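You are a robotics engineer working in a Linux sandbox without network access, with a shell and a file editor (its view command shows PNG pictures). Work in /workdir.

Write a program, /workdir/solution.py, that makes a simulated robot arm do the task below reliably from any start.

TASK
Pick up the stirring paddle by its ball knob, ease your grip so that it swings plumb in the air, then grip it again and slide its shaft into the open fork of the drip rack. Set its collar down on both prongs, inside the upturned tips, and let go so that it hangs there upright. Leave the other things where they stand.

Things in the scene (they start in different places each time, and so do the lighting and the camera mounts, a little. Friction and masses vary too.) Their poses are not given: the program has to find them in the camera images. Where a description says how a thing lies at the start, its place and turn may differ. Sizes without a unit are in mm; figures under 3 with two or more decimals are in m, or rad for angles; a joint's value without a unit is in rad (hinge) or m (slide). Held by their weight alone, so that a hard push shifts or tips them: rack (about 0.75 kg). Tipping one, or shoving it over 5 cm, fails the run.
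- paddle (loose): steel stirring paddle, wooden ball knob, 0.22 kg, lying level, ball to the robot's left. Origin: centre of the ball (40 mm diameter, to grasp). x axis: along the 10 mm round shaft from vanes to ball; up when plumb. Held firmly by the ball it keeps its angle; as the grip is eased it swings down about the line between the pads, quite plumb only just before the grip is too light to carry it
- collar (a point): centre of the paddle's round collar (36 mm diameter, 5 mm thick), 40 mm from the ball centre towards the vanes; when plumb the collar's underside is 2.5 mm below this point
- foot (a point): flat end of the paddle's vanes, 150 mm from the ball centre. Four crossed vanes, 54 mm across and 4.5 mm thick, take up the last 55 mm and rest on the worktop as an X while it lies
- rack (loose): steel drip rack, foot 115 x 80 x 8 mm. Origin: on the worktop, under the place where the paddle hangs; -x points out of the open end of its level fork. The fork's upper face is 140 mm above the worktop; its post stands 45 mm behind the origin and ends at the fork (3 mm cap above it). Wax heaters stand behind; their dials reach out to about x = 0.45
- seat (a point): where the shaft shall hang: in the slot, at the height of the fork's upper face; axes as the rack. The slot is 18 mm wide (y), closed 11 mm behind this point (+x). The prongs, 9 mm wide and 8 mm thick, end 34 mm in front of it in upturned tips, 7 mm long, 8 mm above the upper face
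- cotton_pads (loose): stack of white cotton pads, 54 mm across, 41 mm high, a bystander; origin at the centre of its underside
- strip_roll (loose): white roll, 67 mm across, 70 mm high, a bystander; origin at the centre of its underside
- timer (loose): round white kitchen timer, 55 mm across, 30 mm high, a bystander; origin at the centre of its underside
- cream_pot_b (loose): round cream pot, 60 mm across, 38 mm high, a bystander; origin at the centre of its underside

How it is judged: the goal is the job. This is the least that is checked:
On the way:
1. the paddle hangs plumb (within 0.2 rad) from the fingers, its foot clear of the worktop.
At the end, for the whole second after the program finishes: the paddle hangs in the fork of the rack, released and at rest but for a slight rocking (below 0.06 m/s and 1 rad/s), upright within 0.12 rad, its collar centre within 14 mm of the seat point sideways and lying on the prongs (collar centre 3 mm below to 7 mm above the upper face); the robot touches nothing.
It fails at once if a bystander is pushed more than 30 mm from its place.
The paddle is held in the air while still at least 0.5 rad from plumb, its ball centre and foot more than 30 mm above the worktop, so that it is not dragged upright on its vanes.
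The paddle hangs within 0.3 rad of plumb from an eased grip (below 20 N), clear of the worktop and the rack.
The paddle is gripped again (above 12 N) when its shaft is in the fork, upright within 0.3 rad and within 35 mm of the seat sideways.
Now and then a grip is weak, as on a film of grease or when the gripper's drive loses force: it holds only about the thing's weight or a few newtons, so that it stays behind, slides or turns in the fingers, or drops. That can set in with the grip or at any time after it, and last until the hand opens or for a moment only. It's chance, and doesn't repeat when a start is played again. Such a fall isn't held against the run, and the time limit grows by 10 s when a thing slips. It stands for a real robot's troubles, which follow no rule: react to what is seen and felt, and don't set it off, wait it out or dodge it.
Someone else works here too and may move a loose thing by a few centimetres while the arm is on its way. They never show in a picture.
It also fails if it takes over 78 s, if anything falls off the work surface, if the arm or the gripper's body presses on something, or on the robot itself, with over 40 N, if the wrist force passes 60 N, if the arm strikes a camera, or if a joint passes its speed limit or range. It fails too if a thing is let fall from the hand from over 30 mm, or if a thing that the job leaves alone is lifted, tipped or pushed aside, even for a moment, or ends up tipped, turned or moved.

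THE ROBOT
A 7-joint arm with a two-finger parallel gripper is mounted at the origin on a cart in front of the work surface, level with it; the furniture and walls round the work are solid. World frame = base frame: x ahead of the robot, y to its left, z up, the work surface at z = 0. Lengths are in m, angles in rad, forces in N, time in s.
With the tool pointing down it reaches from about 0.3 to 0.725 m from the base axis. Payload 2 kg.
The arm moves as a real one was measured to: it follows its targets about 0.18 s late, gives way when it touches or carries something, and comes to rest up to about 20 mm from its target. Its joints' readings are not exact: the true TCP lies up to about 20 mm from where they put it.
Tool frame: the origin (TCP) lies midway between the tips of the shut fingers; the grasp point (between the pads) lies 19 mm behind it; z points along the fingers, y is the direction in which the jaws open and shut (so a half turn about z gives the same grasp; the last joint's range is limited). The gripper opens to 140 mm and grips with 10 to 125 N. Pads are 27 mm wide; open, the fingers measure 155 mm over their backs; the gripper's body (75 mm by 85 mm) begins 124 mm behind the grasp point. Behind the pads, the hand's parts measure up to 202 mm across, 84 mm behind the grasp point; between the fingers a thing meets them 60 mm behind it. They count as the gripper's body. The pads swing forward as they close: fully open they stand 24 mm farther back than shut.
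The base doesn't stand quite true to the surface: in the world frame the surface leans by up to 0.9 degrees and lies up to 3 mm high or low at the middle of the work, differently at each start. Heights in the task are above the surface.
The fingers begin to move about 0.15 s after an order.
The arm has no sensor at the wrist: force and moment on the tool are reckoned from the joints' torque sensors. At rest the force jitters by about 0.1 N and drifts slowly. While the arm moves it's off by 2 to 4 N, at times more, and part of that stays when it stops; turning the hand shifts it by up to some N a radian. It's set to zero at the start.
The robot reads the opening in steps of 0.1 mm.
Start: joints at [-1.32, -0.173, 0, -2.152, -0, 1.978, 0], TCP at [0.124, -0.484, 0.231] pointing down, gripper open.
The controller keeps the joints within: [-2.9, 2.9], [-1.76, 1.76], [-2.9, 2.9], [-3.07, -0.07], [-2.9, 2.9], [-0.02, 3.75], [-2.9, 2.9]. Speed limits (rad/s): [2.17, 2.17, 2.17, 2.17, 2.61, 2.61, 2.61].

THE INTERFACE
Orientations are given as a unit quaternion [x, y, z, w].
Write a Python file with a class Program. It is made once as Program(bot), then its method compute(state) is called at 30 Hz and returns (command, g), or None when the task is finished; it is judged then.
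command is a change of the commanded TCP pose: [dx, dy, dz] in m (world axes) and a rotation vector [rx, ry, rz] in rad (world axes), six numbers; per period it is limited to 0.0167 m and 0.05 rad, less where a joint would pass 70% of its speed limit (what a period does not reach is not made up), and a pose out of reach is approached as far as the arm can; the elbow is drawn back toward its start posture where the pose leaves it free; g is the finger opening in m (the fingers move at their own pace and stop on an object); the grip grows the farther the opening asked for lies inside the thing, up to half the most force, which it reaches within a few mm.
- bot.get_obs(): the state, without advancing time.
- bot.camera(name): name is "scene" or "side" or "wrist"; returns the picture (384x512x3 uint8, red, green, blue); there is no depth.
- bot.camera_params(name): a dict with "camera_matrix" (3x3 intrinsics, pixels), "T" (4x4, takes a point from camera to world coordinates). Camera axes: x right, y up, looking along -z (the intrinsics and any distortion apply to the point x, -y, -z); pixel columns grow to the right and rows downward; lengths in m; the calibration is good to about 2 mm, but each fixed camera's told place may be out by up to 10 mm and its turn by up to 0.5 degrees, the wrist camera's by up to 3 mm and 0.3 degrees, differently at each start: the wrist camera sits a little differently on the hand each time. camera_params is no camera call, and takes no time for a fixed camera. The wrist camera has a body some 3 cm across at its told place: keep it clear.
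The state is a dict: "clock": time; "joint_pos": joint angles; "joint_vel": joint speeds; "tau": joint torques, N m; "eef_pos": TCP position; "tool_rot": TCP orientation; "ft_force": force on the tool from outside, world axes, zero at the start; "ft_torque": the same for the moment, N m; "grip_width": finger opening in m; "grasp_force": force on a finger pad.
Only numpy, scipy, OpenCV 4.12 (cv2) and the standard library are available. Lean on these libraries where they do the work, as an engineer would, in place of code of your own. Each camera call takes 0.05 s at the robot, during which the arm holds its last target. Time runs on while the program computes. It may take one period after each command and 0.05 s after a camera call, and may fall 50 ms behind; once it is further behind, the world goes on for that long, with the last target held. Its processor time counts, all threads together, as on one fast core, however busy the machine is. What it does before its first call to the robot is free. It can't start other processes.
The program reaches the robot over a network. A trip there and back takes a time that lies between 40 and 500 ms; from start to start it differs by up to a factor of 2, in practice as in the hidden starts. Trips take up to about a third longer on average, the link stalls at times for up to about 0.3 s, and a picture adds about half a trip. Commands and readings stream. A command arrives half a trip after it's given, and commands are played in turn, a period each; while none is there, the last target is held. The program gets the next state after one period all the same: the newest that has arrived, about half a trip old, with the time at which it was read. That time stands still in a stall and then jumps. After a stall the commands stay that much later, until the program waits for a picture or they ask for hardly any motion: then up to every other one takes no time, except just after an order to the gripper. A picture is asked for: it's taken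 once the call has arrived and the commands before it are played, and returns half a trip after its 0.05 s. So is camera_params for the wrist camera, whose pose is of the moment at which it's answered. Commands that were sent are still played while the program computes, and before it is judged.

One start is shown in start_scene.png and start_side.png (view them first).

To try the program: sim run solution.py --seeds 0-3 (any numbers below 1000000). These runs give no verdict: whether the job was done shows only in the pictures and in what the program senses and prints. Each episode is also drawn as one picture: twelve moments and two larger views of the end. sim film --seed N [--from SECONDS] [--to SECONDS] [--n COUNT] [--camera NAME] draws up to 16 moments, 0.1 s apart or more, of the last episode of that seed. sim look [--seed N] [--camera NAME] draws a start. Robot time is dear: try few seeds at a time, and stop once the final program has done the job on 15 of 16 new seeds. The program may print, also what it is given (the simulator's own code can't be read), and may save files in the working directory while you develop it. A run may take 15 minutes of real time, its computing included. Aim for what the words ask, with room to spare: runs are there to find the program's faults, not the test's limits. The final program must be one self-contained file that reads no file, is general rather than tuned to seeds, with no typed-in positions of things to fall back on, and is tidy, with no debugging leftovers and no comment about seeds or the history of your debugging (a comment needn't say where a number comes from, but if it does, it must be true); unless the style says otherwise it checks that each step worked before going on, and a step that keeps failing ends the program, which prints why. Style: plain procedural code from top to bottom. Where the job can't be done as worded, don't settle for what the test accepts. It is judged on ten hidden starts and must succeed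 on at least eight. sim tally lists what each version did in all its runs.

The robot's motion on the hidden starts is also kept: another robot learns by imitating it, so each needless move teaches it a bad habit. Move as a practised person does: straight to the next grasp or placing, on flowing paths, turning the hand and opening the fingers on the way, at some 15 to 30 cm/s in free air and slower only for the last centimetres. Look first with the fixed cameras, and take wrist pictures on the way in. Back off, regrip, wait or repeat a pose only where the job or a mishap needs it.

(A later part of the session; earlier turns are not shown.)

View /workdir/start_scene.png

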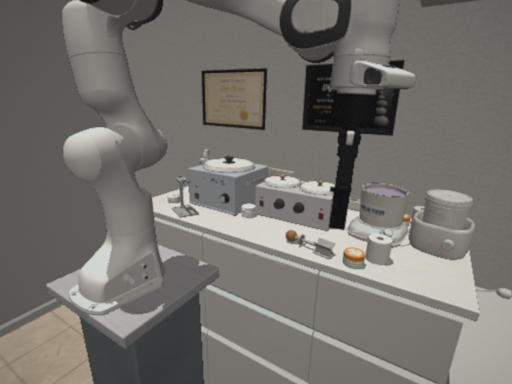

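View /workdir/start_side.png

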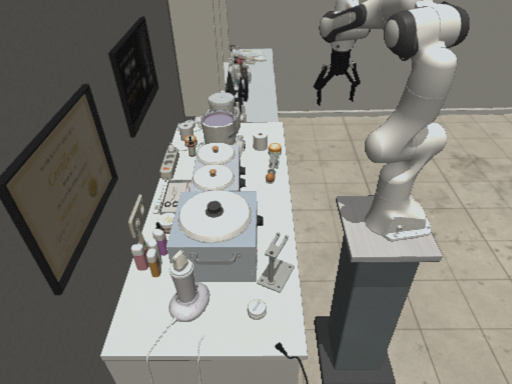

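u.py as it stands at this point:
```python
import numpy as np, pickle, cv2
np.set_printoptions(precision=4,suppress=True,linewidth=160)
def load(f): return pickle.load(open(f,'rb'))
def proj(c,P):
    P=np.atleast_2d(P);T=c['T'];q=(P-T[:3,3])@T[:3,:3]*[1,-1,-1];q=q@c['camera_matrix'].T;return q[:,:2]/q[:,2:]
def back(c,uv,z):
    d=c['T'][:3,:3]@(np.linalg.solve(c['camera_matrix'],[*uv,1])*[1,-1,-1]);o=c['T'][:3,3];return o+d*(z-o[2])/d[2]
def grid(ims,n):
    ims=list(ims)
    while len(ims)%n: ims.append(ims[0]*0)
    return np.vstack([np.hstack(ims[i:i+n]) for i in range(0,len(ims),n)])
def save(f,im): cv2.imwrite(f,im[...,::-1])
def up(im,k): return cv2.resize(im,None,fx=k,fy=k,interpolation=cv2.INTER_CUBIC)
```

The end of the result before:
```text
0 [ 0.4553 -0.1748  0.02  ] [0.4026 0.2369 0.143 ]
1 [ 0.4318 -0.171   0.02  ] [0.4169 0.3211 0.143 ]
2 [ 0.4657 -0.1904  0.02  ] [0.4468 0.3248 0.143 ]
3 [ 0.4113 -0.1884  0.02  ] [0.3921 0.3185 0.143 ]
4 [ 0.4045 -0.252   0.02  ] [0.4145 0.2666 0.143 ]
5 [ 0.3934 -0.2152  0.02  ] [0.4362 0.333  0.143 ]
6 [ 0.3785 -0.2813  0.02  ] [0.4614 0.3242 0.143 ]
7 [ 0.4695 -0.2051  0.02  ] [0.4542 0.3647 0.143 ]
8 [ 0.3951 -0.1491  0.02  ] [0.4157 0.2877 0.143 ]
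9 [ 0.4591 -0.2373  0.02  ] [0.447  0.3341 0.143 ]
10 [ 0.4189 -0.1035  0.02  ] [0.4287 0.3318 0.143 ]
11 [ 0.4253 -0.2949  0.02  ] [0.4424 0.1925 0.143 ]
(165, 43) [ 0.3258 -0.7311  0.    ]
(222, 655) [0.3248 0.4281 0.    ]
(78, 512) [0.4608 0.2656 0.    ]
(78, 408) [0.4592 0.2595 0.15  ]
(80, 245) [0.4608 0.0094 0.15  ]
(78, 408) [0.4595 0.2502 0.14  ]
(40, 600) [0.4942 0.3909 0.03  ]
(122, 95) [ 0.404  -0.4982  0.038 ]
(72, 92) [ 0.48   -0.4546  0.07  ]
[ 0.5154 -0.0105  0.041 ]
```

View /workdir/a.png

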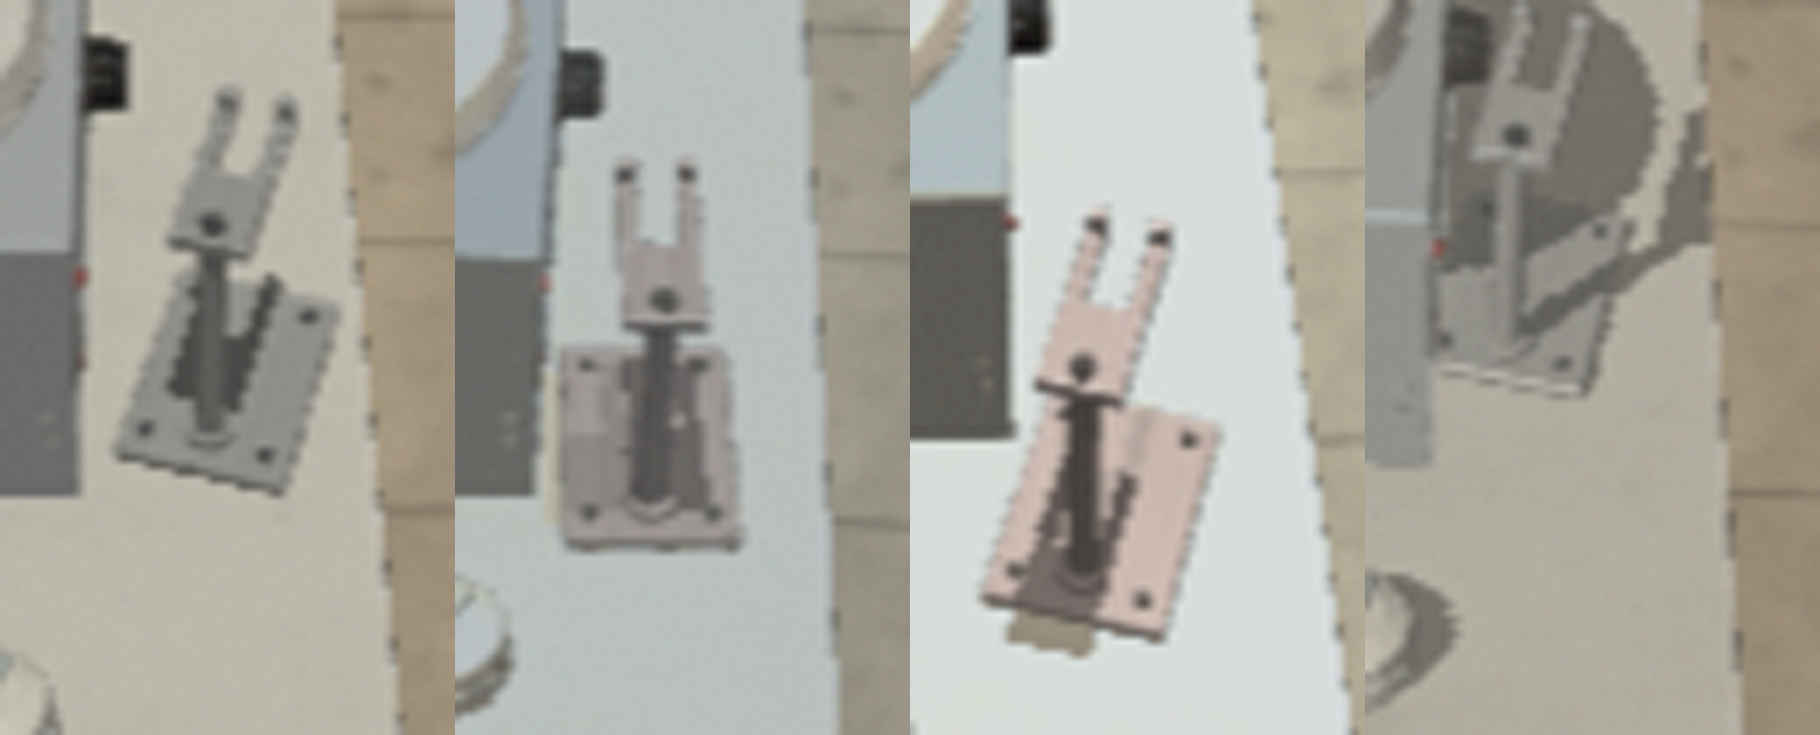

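```bash
cd /workdir; cat > p2.py <<'E'
import numpy as np, pickle, cv2
from scipy.spatial.transform import Rotation as R
def down(yaw):
    x=-np.array([np.cos(yaw),np.sin(yaw),0]);z=np.array([0,0,-1.]);return R.from_matrix(np.c_[x,np.cross(z,x),z])
class Program:
    def __init__(s,bot):
        s.bot=bot;s.st=bot.get_obs();s.p=s.st['eef_pos'].copy();s.r=R.from_quat(s.st['tool_rot']);s.g=.14;s.log=[];s.pics=[];s.gen=s.run()
    def move(s,p,r,T):
        p0=s.p.copy();dr=(r*s.r.inv()).as_rotvec();n=int(T*30);a=0
        for i in range(1,n+1):
            u=i/n;b=u**3*(10-15*u+6*u*u);d=(np.array(p)-p0)*(b-a);s.p=s.p+d;s.r=R.from_rotvec(dr*(b-a))*s.r
            yield np.r_[d,dr*(b-a)];a=b
    def wait(s,T):
        for i in range(int(T*30)): yield np.zeros(6)
    def pic(s,*ns):
        for n in ns: s.pics.append((n,s.bot.camera(n),s.bot.camera_params(n),s.bot.get_obs()))
    def ball(s):
        s.pic('wrist');_,im,c,o=s.pics[-1];h=cv2.cvtColor(im,cv2.COLOR_RGB2HSV);m=cv2.inRange(h,(4,120,35),(18,255,255))
        n,l,st,ce=cv2.connectedComponentsWithStats(m);k=max((i for i in range(1,n) if ce[i][1]<300),key=lambda i:st[i,4])
        d=np.linalg.solve(c['camera_matrix'],[*ce[k],1]);z=378.3*.02/np.sqrt(st[k,4]/np.pi)
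        P=c['T'][:3,3]+c['T'][:3,:3]@(d*[1,-1,-1])*z;print('ball',P,o['eef_pos'],s.p);return P
    def run(s):
        r=down(1.48);s.g=.07
        yield from s.move([.42,-.175,.16],r,2.5);yield from s.wait(1);b=s.ball();s.pic('side','scene')
        s.g=.06
        yield from s.move(s.p+b+[0,0,.06]-s.st['eef_pos'],r,1);yield from s.wait(1);b=s.ball()
        yield from s.move(s.p+b+[0,0,-.012]-s.st['eef_pos'],r,1.5);yield from s.wait(1);s.ball();s.pic('side','scene')
        s.g=.03;yield from s.wait(1.5);s.ball()
        yield from s.move([.41,-.14,.17],r,1.5);yield from s.wait(1);s.ball()
        w=s.st['grip_width'];s.g=w-.005
        i=0
        while s.g<w+.003 and s.st['grasp_force']>.5:
            s.g+=.00005 if s.st['grasp_force']>25 else .00001;i+=1
            yield np.zeros(6)
            if i%20==0 and s.st['grasp_force']<25: s.pic('wrist')
        s.g=.03;yield from s.wait(1);s.pic('wrist','side','scene')
        yield from s.move([.385,.11,.2],down(1.3),2);yield from s.wait(1);s.pic('wrist','side','scene')
        for d in ([.002,0,0],[.002,0,0],[-.002,0,0],[-.002,0,0],[-.002,0,0],[-.002,0,0]):
            yield from s.move(s.p+d,s.r,.2);yield from s.wait(.6)
        pickle.dump((s.log,s.pics),open('/workdir/d/p2.pkl','wb'))
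    def compute(s,st):
        s.st=st;c=next(s.gen,None);s.log.append((st,s.p,s.r.as_quat(),s.g))
        return None if c is None else (c,s.g)
E
sim run p2.py --seeds 0; python3 -c "
from u import *
L,P=load('d/p2.pkl');print([(p[0],p[3]['clock']) for p in P]);save('a.png',grid([p[1] for p in P],4))"
```

View /workdir/a.png

```text
seed 0: ran (26.25 s)
  peaks (forces smoothed over 0.04 s; joint_speed as a share of its limit): {'wrist_N': 18.97, 'joint_speed': 0.37}
  printed:
    ball [ 0.47040176 -0.22052241 -0.0233422 ] [ 0.41122919 -0.17149343  0.15910746] [ 0.42  -0.175  0.16 ]
    ball [ 0.46557574 -0.205364    0.02022393] [ 0.4671964  -0.22064506  0.0332323 ] [ 0.47925419 -0.22387152  0.0374691 ]
    ball [ 0.4654944  -0.20480653  0.02037841] [ 0.46700728 -0.22010997  0.03175684] [ 0.47759388 -0.20872821  0.01250293]
    ball [ 0.47632443 -0.20366668  0.02033442] [ 0.47465158 -0.21666628  0.02884181] [ 0.47759388 -0.20872821  0.01250293]
    ball [ 0.44667451 -0.12191084  0.011258  ] [ 0.4149281  -0.14741304  0.16774253] [ 0.41 -0.14  0.17]
seed 0 drawn, picture: /workdir/pics/film_13_0.png
1 run
[('wrist', 3.8), ('side', 3.9917), ('scene', 4.1833), ('wrist', 6.4917), ('wrist', 9.3167), ('side', 9.575), ('scene', 9.7583), ('wrist', 11.575), ('wrist', 14.3917), ('wrist', 15.7), ('side', 15.9), ('scene', 16.0917), ('wrist', 19.45), ('side', 19.65), ('scene', 19.8333)]
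```

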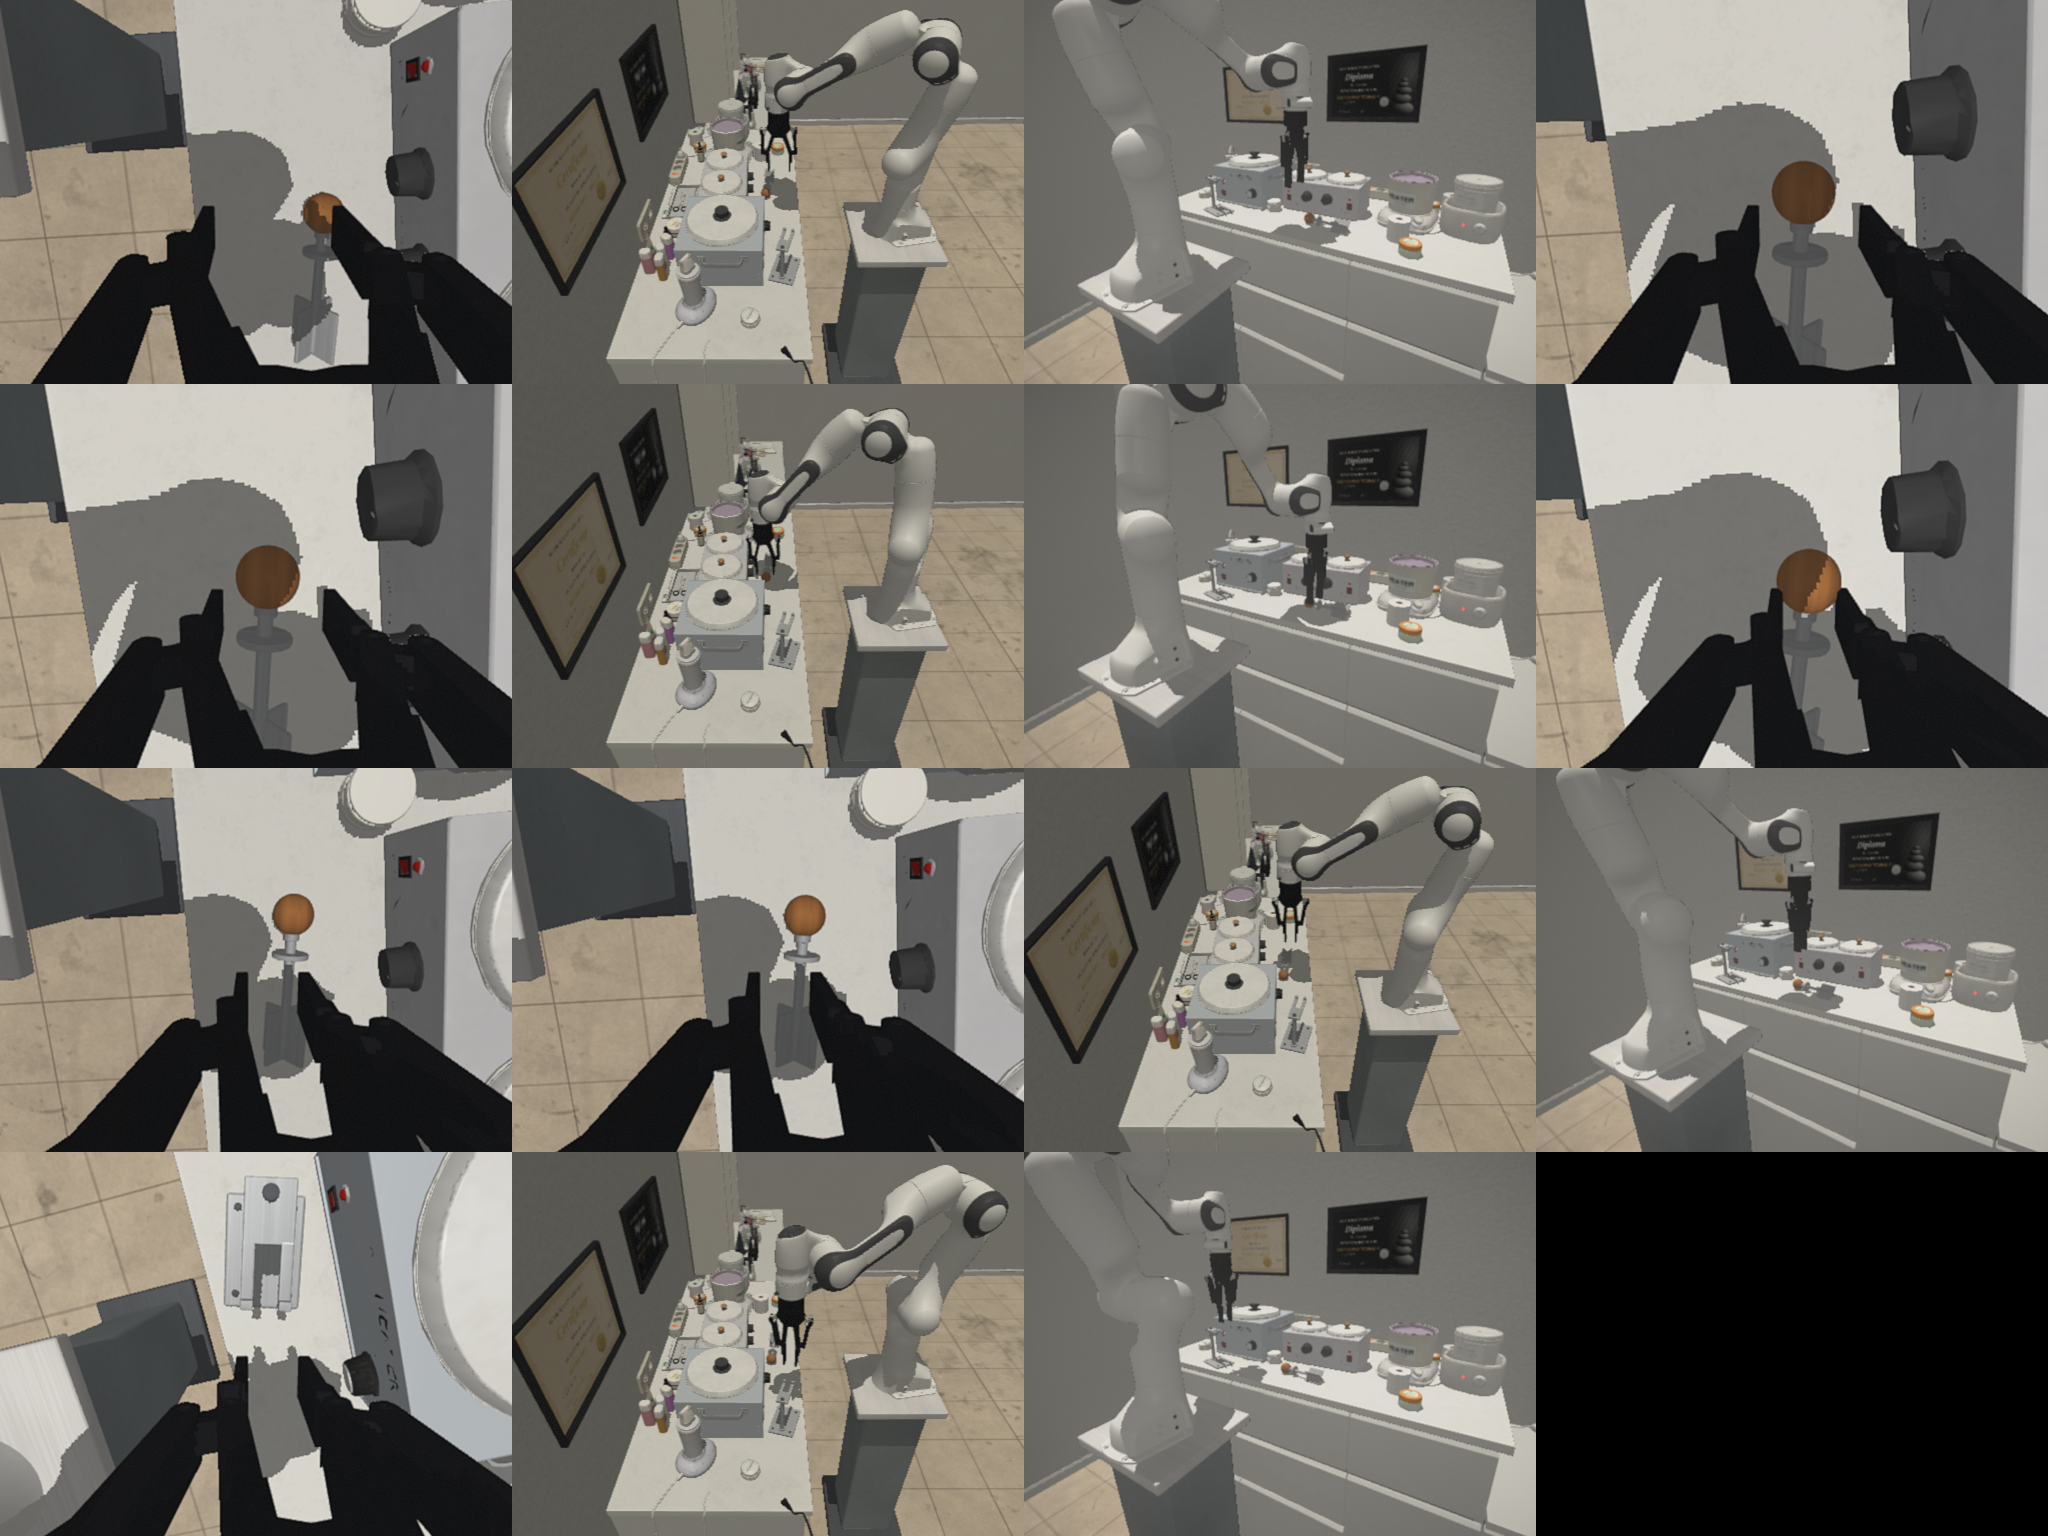

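```bash
cd /workdir; cat >> u.py <<'E'
def tri(*a):
    A=np.zeros((3,3));b=np.zeros(3)
    for c,uv in a:
        o=c['T'][:3,3];d=back(c,uv,0)-o;d/=np.linalg.norm(d);M=np.eye(3)-np.outer(d,d);A+=M;b+=M@o
    return np.linalg.solve(A,b)
E
python3 -c "
from u import *
from scipy.spatial.transform import Rotation as R
L,P=load('d/p2.pkl')
for s,p,q,g in L[::6]: print('%.2f'%s['clock'],(p*1e3).round(0),((s['eef_pos']-p)*1e3).round(1),(R.from_quat(s['tool_rot'])*R.from_quat(q).inv()).as_rotvec().round(3),s['ft_force'].round(1),s['ft_torque'].round(2),round(s['grip_width'],4),round(s['grasp_force'],1))
save('a.png',grid([up(P[i][1],2) for i in (0,4,8,12)],2))
save('b.png',np.hstack([up(P[12][1][10:190,200:330],6),up(P[8][1][110:290,240:350],6)]))
"
```

View /workdir/a.png

View /workdir/b.png

```text
0.00 [ 124. -484.  229.] [-0. -0.  0.] [0. 0. 0.] [0. 0. 0.] [-0. -0. -0.] 0.1399 0.0
0.15 [ 126. -482.  228.] [-2.1 -2.2  0.5] [0.    0.    0.002] [ 0.  -0.1 -0. ] [-0.01 -0.01 -0.  ] 0.1399 0.0
0.35 [ 136. -472.  226.] [-11.7 -12.2   2.7] [0.    0.    0.013] [-0.1 -0.5 -0.4] [-0.08  0.03 -0.02] 0.1072 0.0
0.56 [ 156. -451.  221.] [-30.8 -32.1   6.5] [0.002 0.001 0.039] [-1.  -1.1  0.1] [-0.17  0.14 -0.03] 0.07 0.0
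0.72 [ 186. -419.  214.] [-54.  -57.7   9.6] [0.01  0.005 0.069] [-1.4 -0.2 -1.4] [-0.03  0.26  0.03] 0.07 0.0
0.96 [ 225. -379.  205.] [-64.3 -71.5  11.1] [0.025 0.012 0.087] [-0.5 -0.7 -1.2] [-0.14  0.09 -0.  ] 0.07 0.0
1.15 [ 268. -333.  195.] [-74.3 -84.8  15.5] [0.027 0.013 0.104] [-0.6 -1.  -1.1] [-0.21  0.11 -0.02] 0.07 0.0
1.35 [ 312. -288.  185.] [-75.8 -87.1  17.4] [0.026 0.015 0.111] [-1.2 -1.5 -0.3] [-0.29  0.15 -0.04] 0.07 0.0
1.56 [ 352. -246.  176.] [-69.3 -78.2  16.5] [0.021 0.017 0.106] [-1.3  0.  -0.8] [-0.02  0.18  0.  ] 0.07 0.0
1.75 [ 384. -213.  168.] [-61.4 -66.6  14.5] [0.014 0.02  0.096] [ 0.8  0.9 -2.6] [ 0.14 -0.08  0.03] 0.07 0.0
1.95 [ 406. -190.  163.] [-49.  -48.5  12.7] [0.002 0.021 0.077] [ 1.2  1.6 -1.7] [ 0.29 -0.21  0.05] 0.07 0.0
2.15 [ 417. -178.  161.] [-34.8 -29.1   9.6] [-0.01   0.019  0.055] [-0.   1.3 -2.4] [0.26 0.01 0.03] 0.07 0.0
2.35 [ 420. -175.  160.] [-21.8 -10.7   2.8] [-0.008  0.016  0.033] [ 0.4 -0.4 -2.6] [-0.01 -0.06 -0.04] 0.07 0.0
2.55 [ 420. -175.  160.] [-12.1   0.7  -0.7] [-0.001  0.014  0.019] [ 0.7 -0.6 -1.4] [-0.06 -0.16 -0.03] 0.07 0.0
2.76 [ 420. -175.  160.] [-8.7  4.  -1.2] [0.004 0.012 0.015] [ 1.  -0.6 -1.6] [-0.07 -0.2  -0.02] 0.07 0.0
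2.95 [ 420. -175.  160.] [-8.9  3.1 -1. ] [0.006 0.012 0.013] [ 1.2 -0.5 -1.2] [-0.06 -0.26  0.  ] 0.07 0.0
3.15 [ 420. -175.  160.] [-9.   3.  -0.9] [0.006 0.012 0.013] [ 1.6 -0.5 -1.8] [-0.04 -0.29 -0.  ] 0.07 0.0
3.35 [ 420. -175.  160.] [-8.9  3.3 -0.8] [0.007 0.012 0.013] [ 1.5 -0.5 -1.3] [-0.06 -0.29 -0.  ] 0.07 0.0
4.28 [ 421. -176.  158.] [-9.8  4.6  1.3] [0.008 0.012 0.013] [ 1.1 -0.5 -1.3] [-0.06 -0.23 -0.01] 0.07 0.0
4.48 [ 432. -185.  134.] [-21.   13.6  24.6] [0.007 0.011 0.013] [ 1.  -0.2 -0.9] [-0.01 -0.23  0.  ] 0.0607 0.0
4.67 [ 453. -202.   91.] [-37.5  26.7  63. ] [0.    0.005 0.013] [-0.9  1.1  0.3] [0.23 0.09 0.02] 0.06 0.0
4.88 [ 472. -218.   52.] [-42.3  28.5  73.8] [-0.011 -0.004  0.013] [-0.3  0.6  0.1] [ 0.16 -0.    0.02] 0.06 0.0
5.08 [ 479. -224.   38.] [-31.9  18.3  46.1] [-0.008 -0.002  0.013] [ 0.2 -1.4  0.2] [-0.19 -0.12 -0.05] 0.06 0.0
5.28 [ 479. -224.   37.] [-16.3   6.5   6.9] [0.007 0.008 0.012] [ 0.6 -0.9 -1.8] [-0.1  -0.14 -0.02] 0.06 0.0
5.47 [ 479. -224.   37.] [-11.8   3.9  -4.4] [0.015 0.016 0.012] [-7.3  1.5  2.6] [0.38 1.97 0.08] 0.06 4.6
5.67 [ 479. -224.   37.] [-11.9   3.7  -4.4] [0.012 0.017 0.013] [-6.6  2.1  4.6] [0.66 1.7  0.11] 0.06 4.5
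5.88 [ 479. -224.   37.] [-12.    3.6  -4.3] [0.011 0.017 0.014] [-6.4  2.4  4.4] [0.73 1.66 0.12] 0.06 4.5
6.08 [ 479. -224.   37.] [-12.    3.4  -4.3] [0.009 0.018 0.014] [-6.4  2.6  4.3] [0.8  1.66 0.11] 0.06 4.4
6.59 [ 479. -224.   37.] [-12.    3.1  -4.1] [0.006 0.019 0.016] [-6.   2.9  4.2] [0.85 1.58 0.12] 0.06 4.4
6.79 [ 479. -223.   36.] [-11.9   2.   -2.3] [0.006 0.02  0.016] [-6.1  3.   4.2] [0.89 1.59 0.12] 0.06 4.4
6.99 [ 479. -220.   31.] [-11.7  -0.6   1.9] [0.005 0.02  0.017] [-6.4  3.   5. ] [0.88 1.66 0.11] 0.06 4.5
7.20 [ 478. -217.   26.] [-11.4  -4.1   7.7] [0.004 0.021 0.017] [-7.1  2.7  6.9] [0.75 1.78 0.11] 0.06 4.9
7.40 [ 478. -213.   19.] [-11.   -7.7  13.6] [0.002 0.021 0.016] [-8.2  1.6  9.6] [0.49 2.02 0.07] 0.06 5.6
7.60 [ 478. -210.   15.] [-10.7 -10.2  18. ] [0.001 0.022 0.013] [-7.8  0.5 11.9] [0.14 1.9  0.04] 0.06 5.9
7.80 [ 478. -209.   13.] [-10.7 -11.1  19.5] [-0.     0.022  0.009] [-6.7 -0.2 11.8] [-0.16  1.61  0.01] 0.06 5.7
8.00 [ 478. -209.   13.] [-10.5 -11.1  19.4] [-0.002  0.021  0.007] [-7.8 -0.4 15. ] [-0.17  1.85 -0.  ] 0.06 6.7
8.20 [ 478. -209.   13.] [-10.5 -11.1  19.2] [-0.003  0.02   0.006] [-7.7 -0.3 15.4] [-0.15  1.83 -0.  ] 0.06 6.9
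8.39 [ 478. -209.   13.] [-10.5 -11.2  19.2] [-0.004  0.02   0.007] [-8.  -0.4 15.5] [-0.17  1.84 -0.01] 0.06 6.8
8.59 [ 478. -209.   13.] [-10.5 -11.2  19.2] [-0.005  0.021  0.007] [-7.8 -0.2 15.5] [-0.15  1.82 -0.01] 0.06 6.8
8.79 [ 478. -209.   13.] [-10.6 -11.3  19.2] [-0.005  0.021  0.007] [-7.8 -0.2 15.5] [-0.14  1.82 -0.  ] 0.06 6.8
8.99 [ 478. -209.   13.] [-10.6 -11.3  19.2] [-0.006  0.021  0.008] [-7.9 -0.2 15.6] [-0.14  1.82 -0.01] 0.06 6.8
9.96 [ 478. -209.   13.] [-10.6 -11.4  19.3] [-0.007  0.022  0.008] [-8.  -0.4 15.8] [-0.16  1.84 -0.02] 0.06 6.8
10.16 [ 478. -209.   13.] [-5.1 -8.7 16. ] [-0.011  0.011  0.015] [ 1.2  1.  10.6] [ 0.43 -0.12  0.05] 0.032 47.2
10.37 [ 478. -209.   13.] [-3.  -7.9 16.4] [-0.013  0.007  0.018] [-0.  -1.4  8.3] [-0.28  0.26  0.  ] 0.0317 45.8
10.57 [ 478. -209.   13.] [-3.  -7.9 16.4] [-0.013  0.007  0.018] [-0.1 -1.3  8.6] [-0.22  0.29  0.  ] 0.0317 45.9
10.76 [ 478. -209.   13.] [-3.  -7.9 16.4] [-0.013  0.007  0.018] [-0.1 -1.2  9.2] [-0.18  0.31  0.  ] 0.0317 45.9
10.97 [ 478. -209.   13.] [-3.  -7.9 16.4] [-0.014  0.007  0.019] [-0.1 -1.   9.6] [-0.13  0.32  0.01] 0.0317 46.0
11.16 [ 478. -209.   13.] [-3.  -7.9 16.3] [-0.014  0.008  0.019] [-0.3 -1.   9.7] [-0.11  0.37  0.  ] 0.0317 46.0
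11.67 [ 477. -208.   13.] [-2.5 -8.4 15.4] [-0.015  0.008  0.019] [-0.6 -0.9 10.2] [-0.08  0.45 -0.  ] 0.0317 46.1
11.87 [ 472. -203.   25.] [  2.2 -13.2   4.3] [-0.015  0.008  0.019] [-0.6 -1.  10.2] [-0.09  0.44  0.01] 0.0317 46.1
12.07 [ 461. -192.   51.] [ 13.7 -24.7 -21.9] [-0.015  0.008  0.019] [-0.3 -2.   6.2] [-0.46  0.37  0.01] 0.0317 45.7
12.27 [ 445. -176.   88.] [ 28.8 -35.6 -57.9] [-0.013  0.007  0.021] [-0.1 -0.2 -3.3] [ 0.03 -0.    0.05] 0.0317 44.4
12.47 [ 429. -159.  126.] [ 36.9 -38.  -78.8] [-0.009  0.011  0.021] [ 1.5 -0.2 -4.6] [ 0.04 -0.37  0.03] 0.0316 42.6
12.68 [ 417. -147.  155.] [ 33.5 -33.9 -64.4] [-0.008  0.016  0.02 ] [ 0.5 -0.7 -2.6] [-0.06 -0.12  0.01] 0.0304 0.3
12.87 [ 411. -141.  168.] [ 24.5 -24.7 -35. ] [-0.012  0.009  0.019] [ 0.4 -1.  -0.1] [-0.1  -0.14 -0.04] 0.0299 0.0
13.07 [ 410. -140.  170.] [ 12.1 -13.6  -8.1] [-0.016  0.001  0.02 ] [1.6 0.5 0.6] [ 0.15 -0.35  0.03] 0.0299 0.0
13.27 [ 410. -140.  170.] [  6.6 -10.   -0.5] [-0.019 -0.003  0.02 ] [ 0.  -1.  -1.2] [-0.08 -0.02 -0.05] 0.0299 0.0
13.47 [ 410. -140.  170.] [ 4.7 -9.2 -1.9] [-0.018 -0.     0.019] [-1.2 -0.4 -0.9] [ 0.03  0.16 -0.04] 0.0299 0.0
13.67 [ 410. -140.  170.] [ 4.4 -8.9 -2.3] [-0.018  0.     0.019] [-1.  -0.4 -0.7] [ 0.01  0.13 -0.03] 0.0299 0.0
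13.87 [ 410. -140.  170.] [ 4.6 -8.4 -2.3] [-0.017  0.     0.019] [-0.9 -0.3 -0.6] [ 0.03  0.1  -0.03] 0.0299 0.0
14.07 [ 410. -140.  170.] [ 4.7 -7.9 -2.3] [-0.018  0.     0.019] [-1.2 -0.1 -0.6] [ 0.08  0.15 -0.02] 0.0299 0.0
14.59 [ 410. -140.  170.] [ 4.9 -7.4 -2.3] [-0.017  0.     0.019] [-1.3 -0.3 -0.6] [ 0.02  0.18 -0.04] 0.0299 0.0
14.78 [ 410. -140.  170.] [ 5.  -7.3 -2.3] [-0.017  0.     0.019] [-1.3 -0.3 -0.6] [ 0.04  0.16 -0.02] 0.0299 0.0
15.00 [ 410. -140.  170.] [ 5.  -7.1 -2.2] [-0.017 -0.     0.019] [-1.3 -0.4 -0.7] [ 0.03  0.17 -0.03] 0.0299 0.0
15.20 [ 410. -140.  170.] [ 5.1 -7.  -2.2] [-0.016 -0.     0.019] [-1.5 -0.6 -0.3] [-0.02  0.18 -0.05] 0.0299 0.0
15.40 [ 410. -140.  170.] [ 5.2 -6.8 -2.2] [-0.016 -0.001  0.019] [-1.5 -0.7 -0.5] [-0.04  0.19 -0.05] 0.0299 0.0
16.30 [ 410. -137.  170.] [ 5.6 -9.9 -2.6] [-0.015 -0.001  0.021] [-1.1 -0.7 -0.7] [-0.04  0.14 -0.05] 0.0299 0.0
16.49 [ 408. -122.  172.] [  7.2 -24.   -4.4] [-0.015 -0.001  0.031] [-0.7 -0.7 -1. ] [-0.02  0.08 -0.02] 0.0299 0.0
16.69 [405. -94. 176.] [ 10.6 -49.1  -8.3] [-0.014  0.     0.048] [-1.1 -0.4 -1.4] [ 0.02  0.16 -0.02] 0.0299 0.0
16.88 [401. -53. 180.] [ 14.4 -78.8 -13.2] [-0.013  0.004  0.066] [ 1.4 -2.4 -0.6] [-0.3  -0.29 -0.04] 0.0299 0.0
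17.10 [397.  -7. 186.] [ 17.9 -92.2 -15.3] [-0.01   0.007  0.077] [ 1.2 -1.1 -0.9] [-0.08 -0.24 -0.  ] 0.0299 0.0
17.29 [392.  38. 191.] [ 19.5 -95.  -15. ] [-0.01   0.007  0.083] [ 1.4 -1.4 -2. ] [-0.1  -0.27 -0.02] 0.0299 0.0
17.49 [389.  75. 196.] [ 18.1 -83.4 -12.8] [-0.011  0.006  0.078] [ 0.4 -3.1 -2.5] [-0.42 -0.07 -0.12] 0.0299 0.0
17.68 [386.  99. 199.] [ 15.  -63.6 -10. ] [-0.013  0.002  0.066] [-0.1 -0.2 -1.4] [ 0.05 -0.05 -0.03] 0.0299 0.0
17.90 [385. 109. 200.] [  9.6 -35.3  -8.4] [-0.016 -0.002  0.046] [ 1.4  0.4 -2.5] [ 0.18 -0.24  0.02] 0.0299 0.0
18.10 [385. 110. 200.] [  5.3 -15.5  -8.1] [-0.017 -0.004  0.03 ] [ 1.6 -0.2  0.1] [ 0.04 -0.39  0.01] 0.0299 0.0
18.29 [385. 110. 200.] [ 3.6 -6.4 -7.5] [-0.017 -0.006  0.022] [ 1.7 -1.3 -1.6] [-0.1  -0.32 -0.02] 0.0299 0.0
18.50 [385. 110. 200.] [ 2.9 -2.8 -6.9] [-0.012 -0.006  0.019] [ 1.3 -2.4 -0.5] [-0.31 -0.31 -0.05] 0.0299 0.0
18.69 [385. 110. 200.] [ 2.7 -1.3 -5.9] [-0.004 -0.006  0.016] [ 0.9 -1.7 -0.9] [-0.2  -0.22 -0.04] 0.0299 0.0
18.89 [385. 110. 200.] [ 2.5 -0.1 -5.1] [ 0.001 -0.006  0.015] [ 1.3 -2.  -1.4] [-0.26 -0.26 -0.05] 0.0299 0.0
19.09 [385. 110. 200.] [ 2.3  0.1 -4.3] [ 0.001 -0.007  0.014] [ 1.8 -2.3 -1.6] [-0.29 -0.35 -0.04] 0.0299 0.0
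20.04 [387. 110. 200.] [ 0.2  0.4 -3.2] [ 0.002 -0.008  0.015] [ 1.7 -1.2 -1.7] [-0.11 -0.31 -0.01] 0.0299 0.0
20.23 [387. 110. 200.] [ 0.3 -0.2 -3. ] [ 0.001 -0.009  0.014] [ 1.6 -1.2 -1.8] [-0.09 -0.28 -0.  ] 0.0299 0.0
20.44 [387. 110. 200.] [ 0.3 -0.5 -2.9] [ 0.001 -0.009  0.014] [ 1.9 -1.4 -1.8] [-0.14 -0.33 -0.01] 0.0299 0.0
20.64 [387. 110. 200.] [ 0.  -0.5 -3. ] [ 0.001 -0.008  0.014] [ 2.2 -1.4 -1.9] [-0.12 -0.39 -0.  ] 0.0299 0.0
20.84 [389. 110. 200.] [-2.  -0.4 -3. ] [ 0.001 -0.008  0.014] [ 2.2 -1.3 -1.7] [-0.12 -0.4  -0.  ] 0.0299 0.0
21.04 [389. 110. 200.] [-2.1 -0.7 -3.3] [ 0.001 -0.007  0.014] [ 2.  -1.2 -1.6] [-0.1  -0.38 -0.  ] 0.0299 0.0
21.25 [389. 110. 200.] [-2.3 -1.  -3.9] [ 0.001 -0.005  0.014] [ 1.8 -1.  -0.8] [-0.08 -0.38  0.  ] 0.0299 0.0
21.44 [389. 110. 200.] [-2.4 -1.  -4. ] [ 0.001 -0.004  0.014] [ 1.7 -0.5 -0.7] [ 0.01 -0.36  0.02] 0.0299 0.0
21.64 [387. 110. 200.] [-0.5 -0.9 -3.9] [ 0.001 -0.004  0.014] [ 1.8 -0.4 -1.1] [ 0.01 -0.36  0.02] 0.0299 0.0
21.85 [387. 110. 200.] [-0.6 -0.6 -3.8] [ 0.001 -0.004  0.014] [ 2.1 -0.2 -0.9] [ 0.04 -0.41  0.04] 0.0299 0.0
22.04 [387. 110. 200.] [-0.7 -0.2 -3.7] [ 0.002 -0.004  0.014] [ 1.7 -0.2 -0.8] [ 0.04 -0.37  0.03] 0.0299 0.0
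22.15 [387. 110. 200.] [-0.6 -0.2 -3.6] [ 0.002 -0.005  0.014] [ 1.7 -0.3 -0.8] [ 0.03 -0.37  0.03] 0.0299 0.0
22.45 [385. 110. 200.] [ 1.3 -0.2 -3.5] [ 0.002 -0.005  0.014] [ 1.8 -0.1 -0.8] [ 0.07 -0.37  0.03] 0.0299 0.0
22.64 [385. 110. 200.] [ 1.3 -0.2 -3.4] [ 0.002 -0.005  0.014] [ 1.7 -0.2 -1. ] [ 0.05 -0.35  0.03] 0.0299 0.0
22.84 [385. 110. 200.] [ 1.2  0.1 -3.3] [ 0.002 -0.005  0.014] [ 1.8  0.1 -0.8] [ 0.11 -0.38  0.05] 0.0299 0.0
23.05 [385. 110. 200.] [ 1.2  0.4 -3.3] [ 0.002 -0.005  0.014] [ 1.7 -0.3 -0.6] [ 0.03 -0.38  0.03] 0.0299 0.0
23.25 [383. 110. 200.] [ 3.2  0.4 -3.2] [ 0.002 -0.005  0.014] [ 1.7 -0.2 -0.7] [ 0.04 -0.35  0.03] 0.0299 0.0
23.44 [383. 110. 200.] [ 3.2  0.4 -3.1] [ 0.002 -0.005  0.014] [ 1.7 -0.1 -0.7] [ 0.06 -0.36  0.04] 0.0299 0.0
23.65 [383. 110. 200.] [ 3.1  0.8 -3.1] [ 0.003 -0.005  0.014] [ 1.5 -0.8 -0.7] [-0.05 -0.33  0.01] 0.0299 0.0
23.81 [383. 110. 200.] [ 3.1  1.  -3.1] [ 0.003 -0.005  0.014] [ 1.5 -0.8 -0.8] [-0.07 -0.33  0.  ] 0.0299 0.0
24.04 [381. 110. 200.] [ 5.  1. -3.] [ 0.003 -0.005  0.014] [ 1.6 -0.9 -1.1] [-0.07 -0.33  0.  ] 0.0299 0.0
24.06 [381. 110. 200.] [ 5.  1. -3.] [ 0.003 -0.005  0.014] [ 1.6 -0.9 -1.1] [-0.06 -0.32  0.  ] 0.0299 0.0
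24.44 [381. 110. 200.] [ 4.3  1.2 -3.1] [ 0.003 -0.004  0.014] [ 1.6 -1.6 -0.4] [-0.2  -0.35 -0.02] 0.0299 0.0
```

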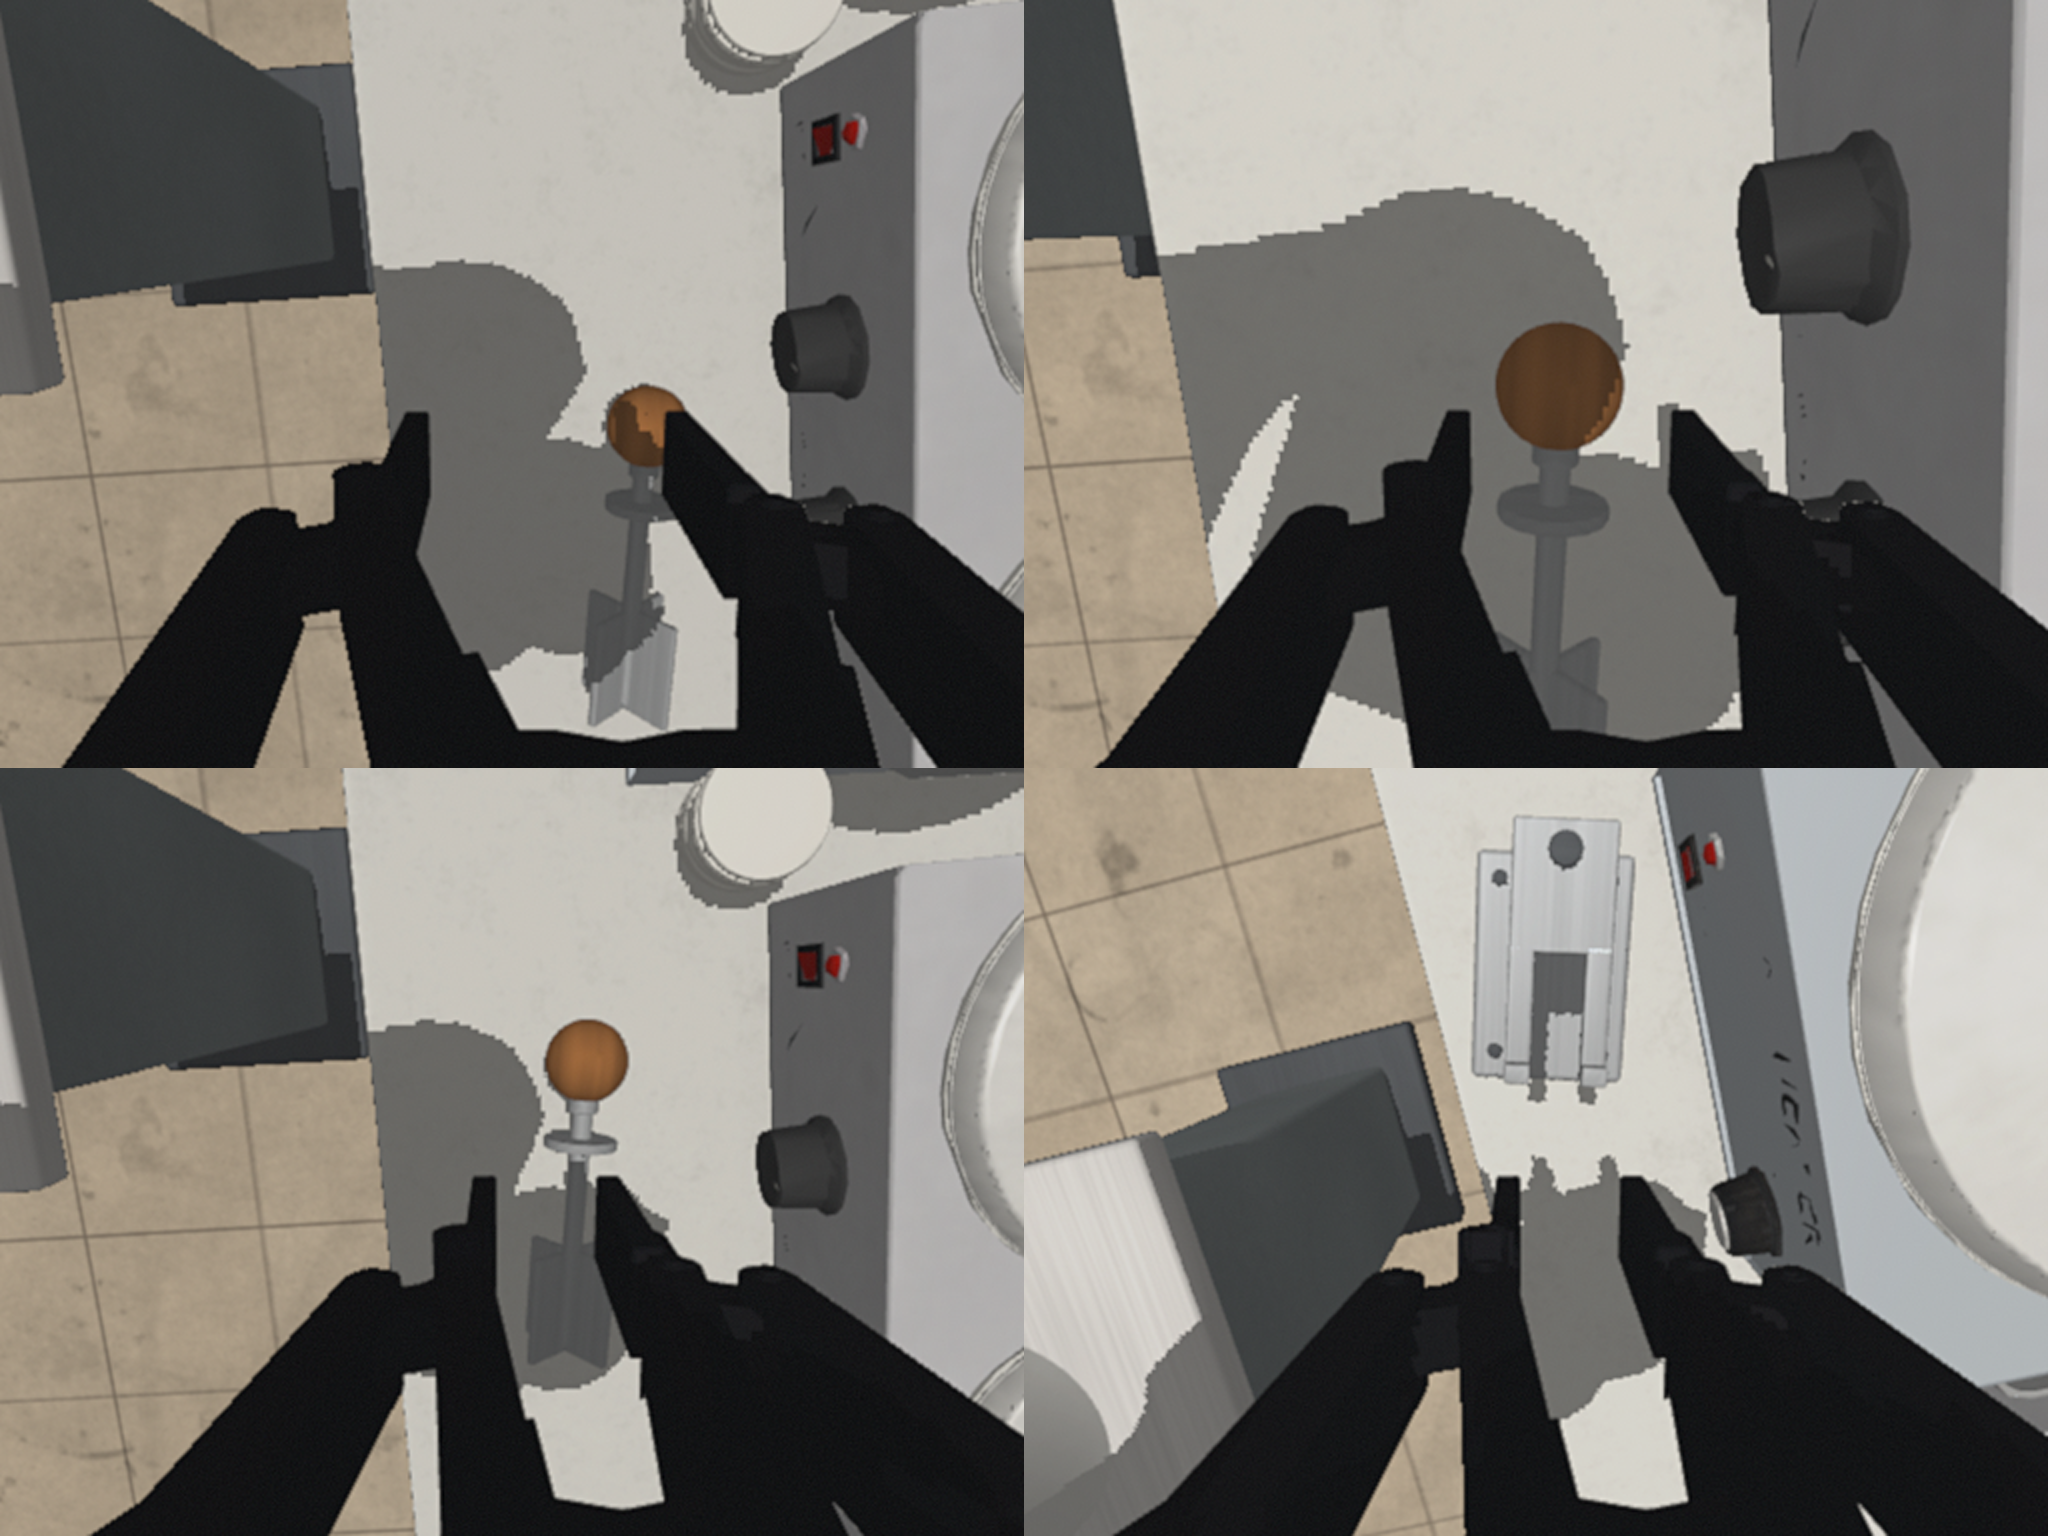

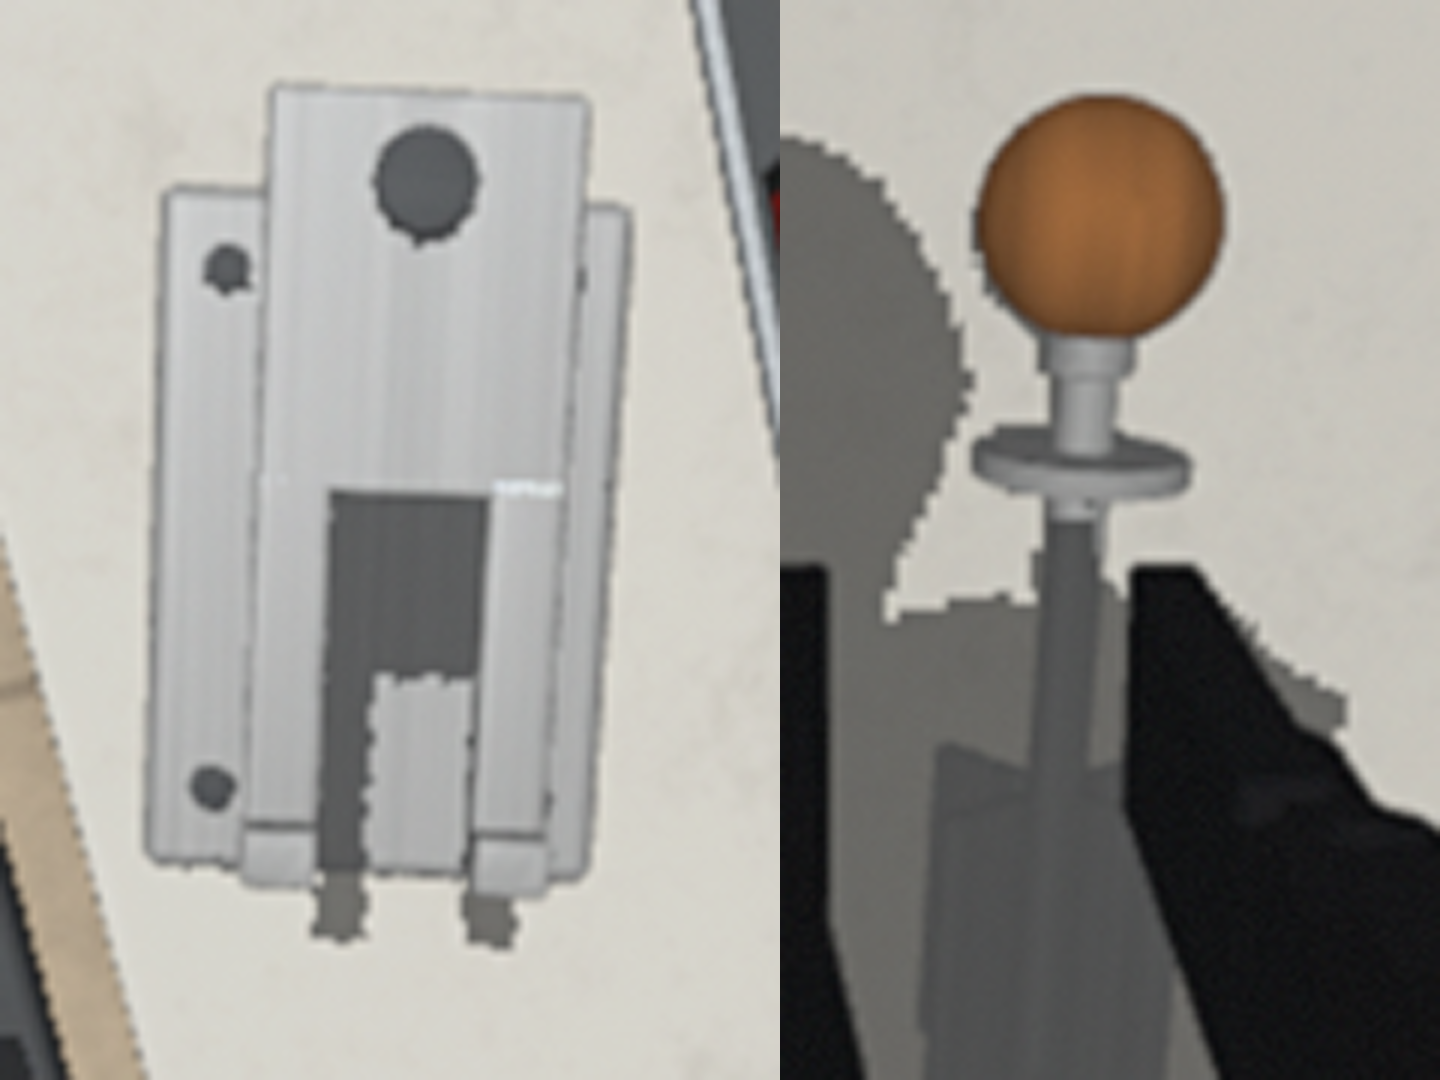

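```bash
cd /workdir; python3 -c "
from u import *
L,P=load('d/p2.pkl')
c0,c4,c8,c12=[P[i][2] for i in (0,4,8,12)]
f=lambda x,y:((x%1024)/2-.25,(y%768)/2-.25)
print('heater foot corner',tri((c0,f(781,92)),(c8,f(768,906))),back(c0,f(781,92),0),back(c0,f(793,490),0),back(c4,f(1785,480),0))
print('top corner',tri((c0,f(917,14)),(c8,f(897,868))))
for z in (.09,.1,.11,.12): print(z,back(c0,f(915,400),z),back(c4,f(2008,300),z))
print('dial front',tri((c0,f(785,351)),(c4,f(1758,240)),(c8,f(770,1170))),'side',tri((c0,f(782,312)),(c4,f(1755,167))))
for z in (.05,.06,.07):print('dial2',back(c12,f(1722,1218),z))
print('big',back(c12,f(1700,1000),0),back(c12,f(1800,1000),.14))
print('edge',back(c0,f(370,250),0),back(c12,f(1420,950),0))
g=lambda x,y:((x+.5)/6-.5+200,(y+.5)/6-.5+10)
for z in (.135,.14):
  pts=dict(bl=(272,86,0),br=(588,98,0),sl=(330,490,0),sr=(490,497,0),cap=(427,183,.003),capl=(375,181,.003),capr=(479,185,.003),tl=(245,826,.004),tr=(545,835,.004),el=(240,884,.008),er=(547,897,.008),fbl=(163,186,-.132),fbr=(632,204,-.132),ffl=(145,862,-.132),ffr=(588,882,-.132),s1=(227,267,-.131),s2=(212,787,-.131))
  W={k:back(c12,g(*v[:2]),z+v[2]) for k,v in pts.items()}
  x=(W['bl']+W['br']-W['el']-W['er'])[:2];x/=np.linalg.norm(x);o=(W['sl']+W['sr'])[:2]/2-.011*x;print(z,o,np.arctan2(x[1],x[0]))
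  for k,v in W.items(): print(k,(np.array([x,[-x[1],x[0]]])@(v[:2]-o)*1e3).round(1),end='; ')
print(P[12][3]['joint_pos'],P[4][3]['joint_pos'])
"
```

```text
heater foot corner [ 0.5432 -0.0528 -0.0084] [ 0.5397 -0.0538  0.    ] [ 0.5457 -0.2559  0.    ] [ 0.5431 -0.25    0.    ]
top corner [ 0.5362 -0.0512  0.1317]
0.09 [ 0.5608 -0.1858  0.09  ] [ 0.5633 -0.1765  0.09  ]
0.1 [ 0.5556 -0.183   0.1   ] [ 0.5573 -0.1748  0.1   ]
0.11 [ 0.5503 -0.1802  0.11  ] [ 0.5513 -0.1731  0.11  ]
0.12 [ 0.545  -0.1774  0.12  ] [ 0.5453 -0.1714  0.12  ]
dial front [ 0.5061 -0.1588  0.1031] side [ 0.5055 -0.1448  0.1009]
dial2 [0.461  0.0404 0.05  ]
dial2 [0.4591 0.0442 0.06  ]
dial2 [0.4571 0.048  0.07  ]
big [0.4839 0.147  0.    ] [0.4881 0.1488 0.14  ]
edge [ 0.3346 -0.1133  0.    ] [0.343  0.2112 0.    ]
0.135 [0.4043 0.177 ] 1.2742216201139458
bl [57.  18.7]; br [ 57.3 -18.7]; sl [11.   9.8]; sr [11.  -9.8]; cap [46.5 -0. ]; capl [46.4  6.1]; capr [46.5 -6.2]; tl [-30.1  18.6]; tr [-29.7 -18.7]; el [-36.8  18.9]; er [-36.9 -19. ]; fbl [66.8 38.7]; fbr [ 67.3 -43.1]; ffl [-51.3  38.6]; ffr [-51.7 -43.5]; s1 [53.7 27.1]; s2 [-37.   26.7]; 0.14 [0.404  0.1769] 1.2741397295585208
bl [56.2 18.4]; br [ 56.5 -18.4]; sl [11.   9.6]; sr [11.  -9.6]; cap [45.8 -0. ]; capl [45.8  6. ]; capr [45.9 -6. ]; tl [-29.4  18.3]; tr [-28.9 -18.4]; el [-36.   18.6]; er [-36.  -18.6]; fbl [66.1 38.2]; fbr [ 66.7 -42.7]; ffl [-50.5  38. ]; ffr [-50.9 -43.1]; s1 [53.2 26.7]; s2 [-36.3  26.3]; [ 0.0617 -0.4701  0.1994 -2.5151  0.1017  2.0593  2.0201] [-0.4898  0.1544  0.0564 -2.3134 -0.038   2.4505  1.249 ]
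```

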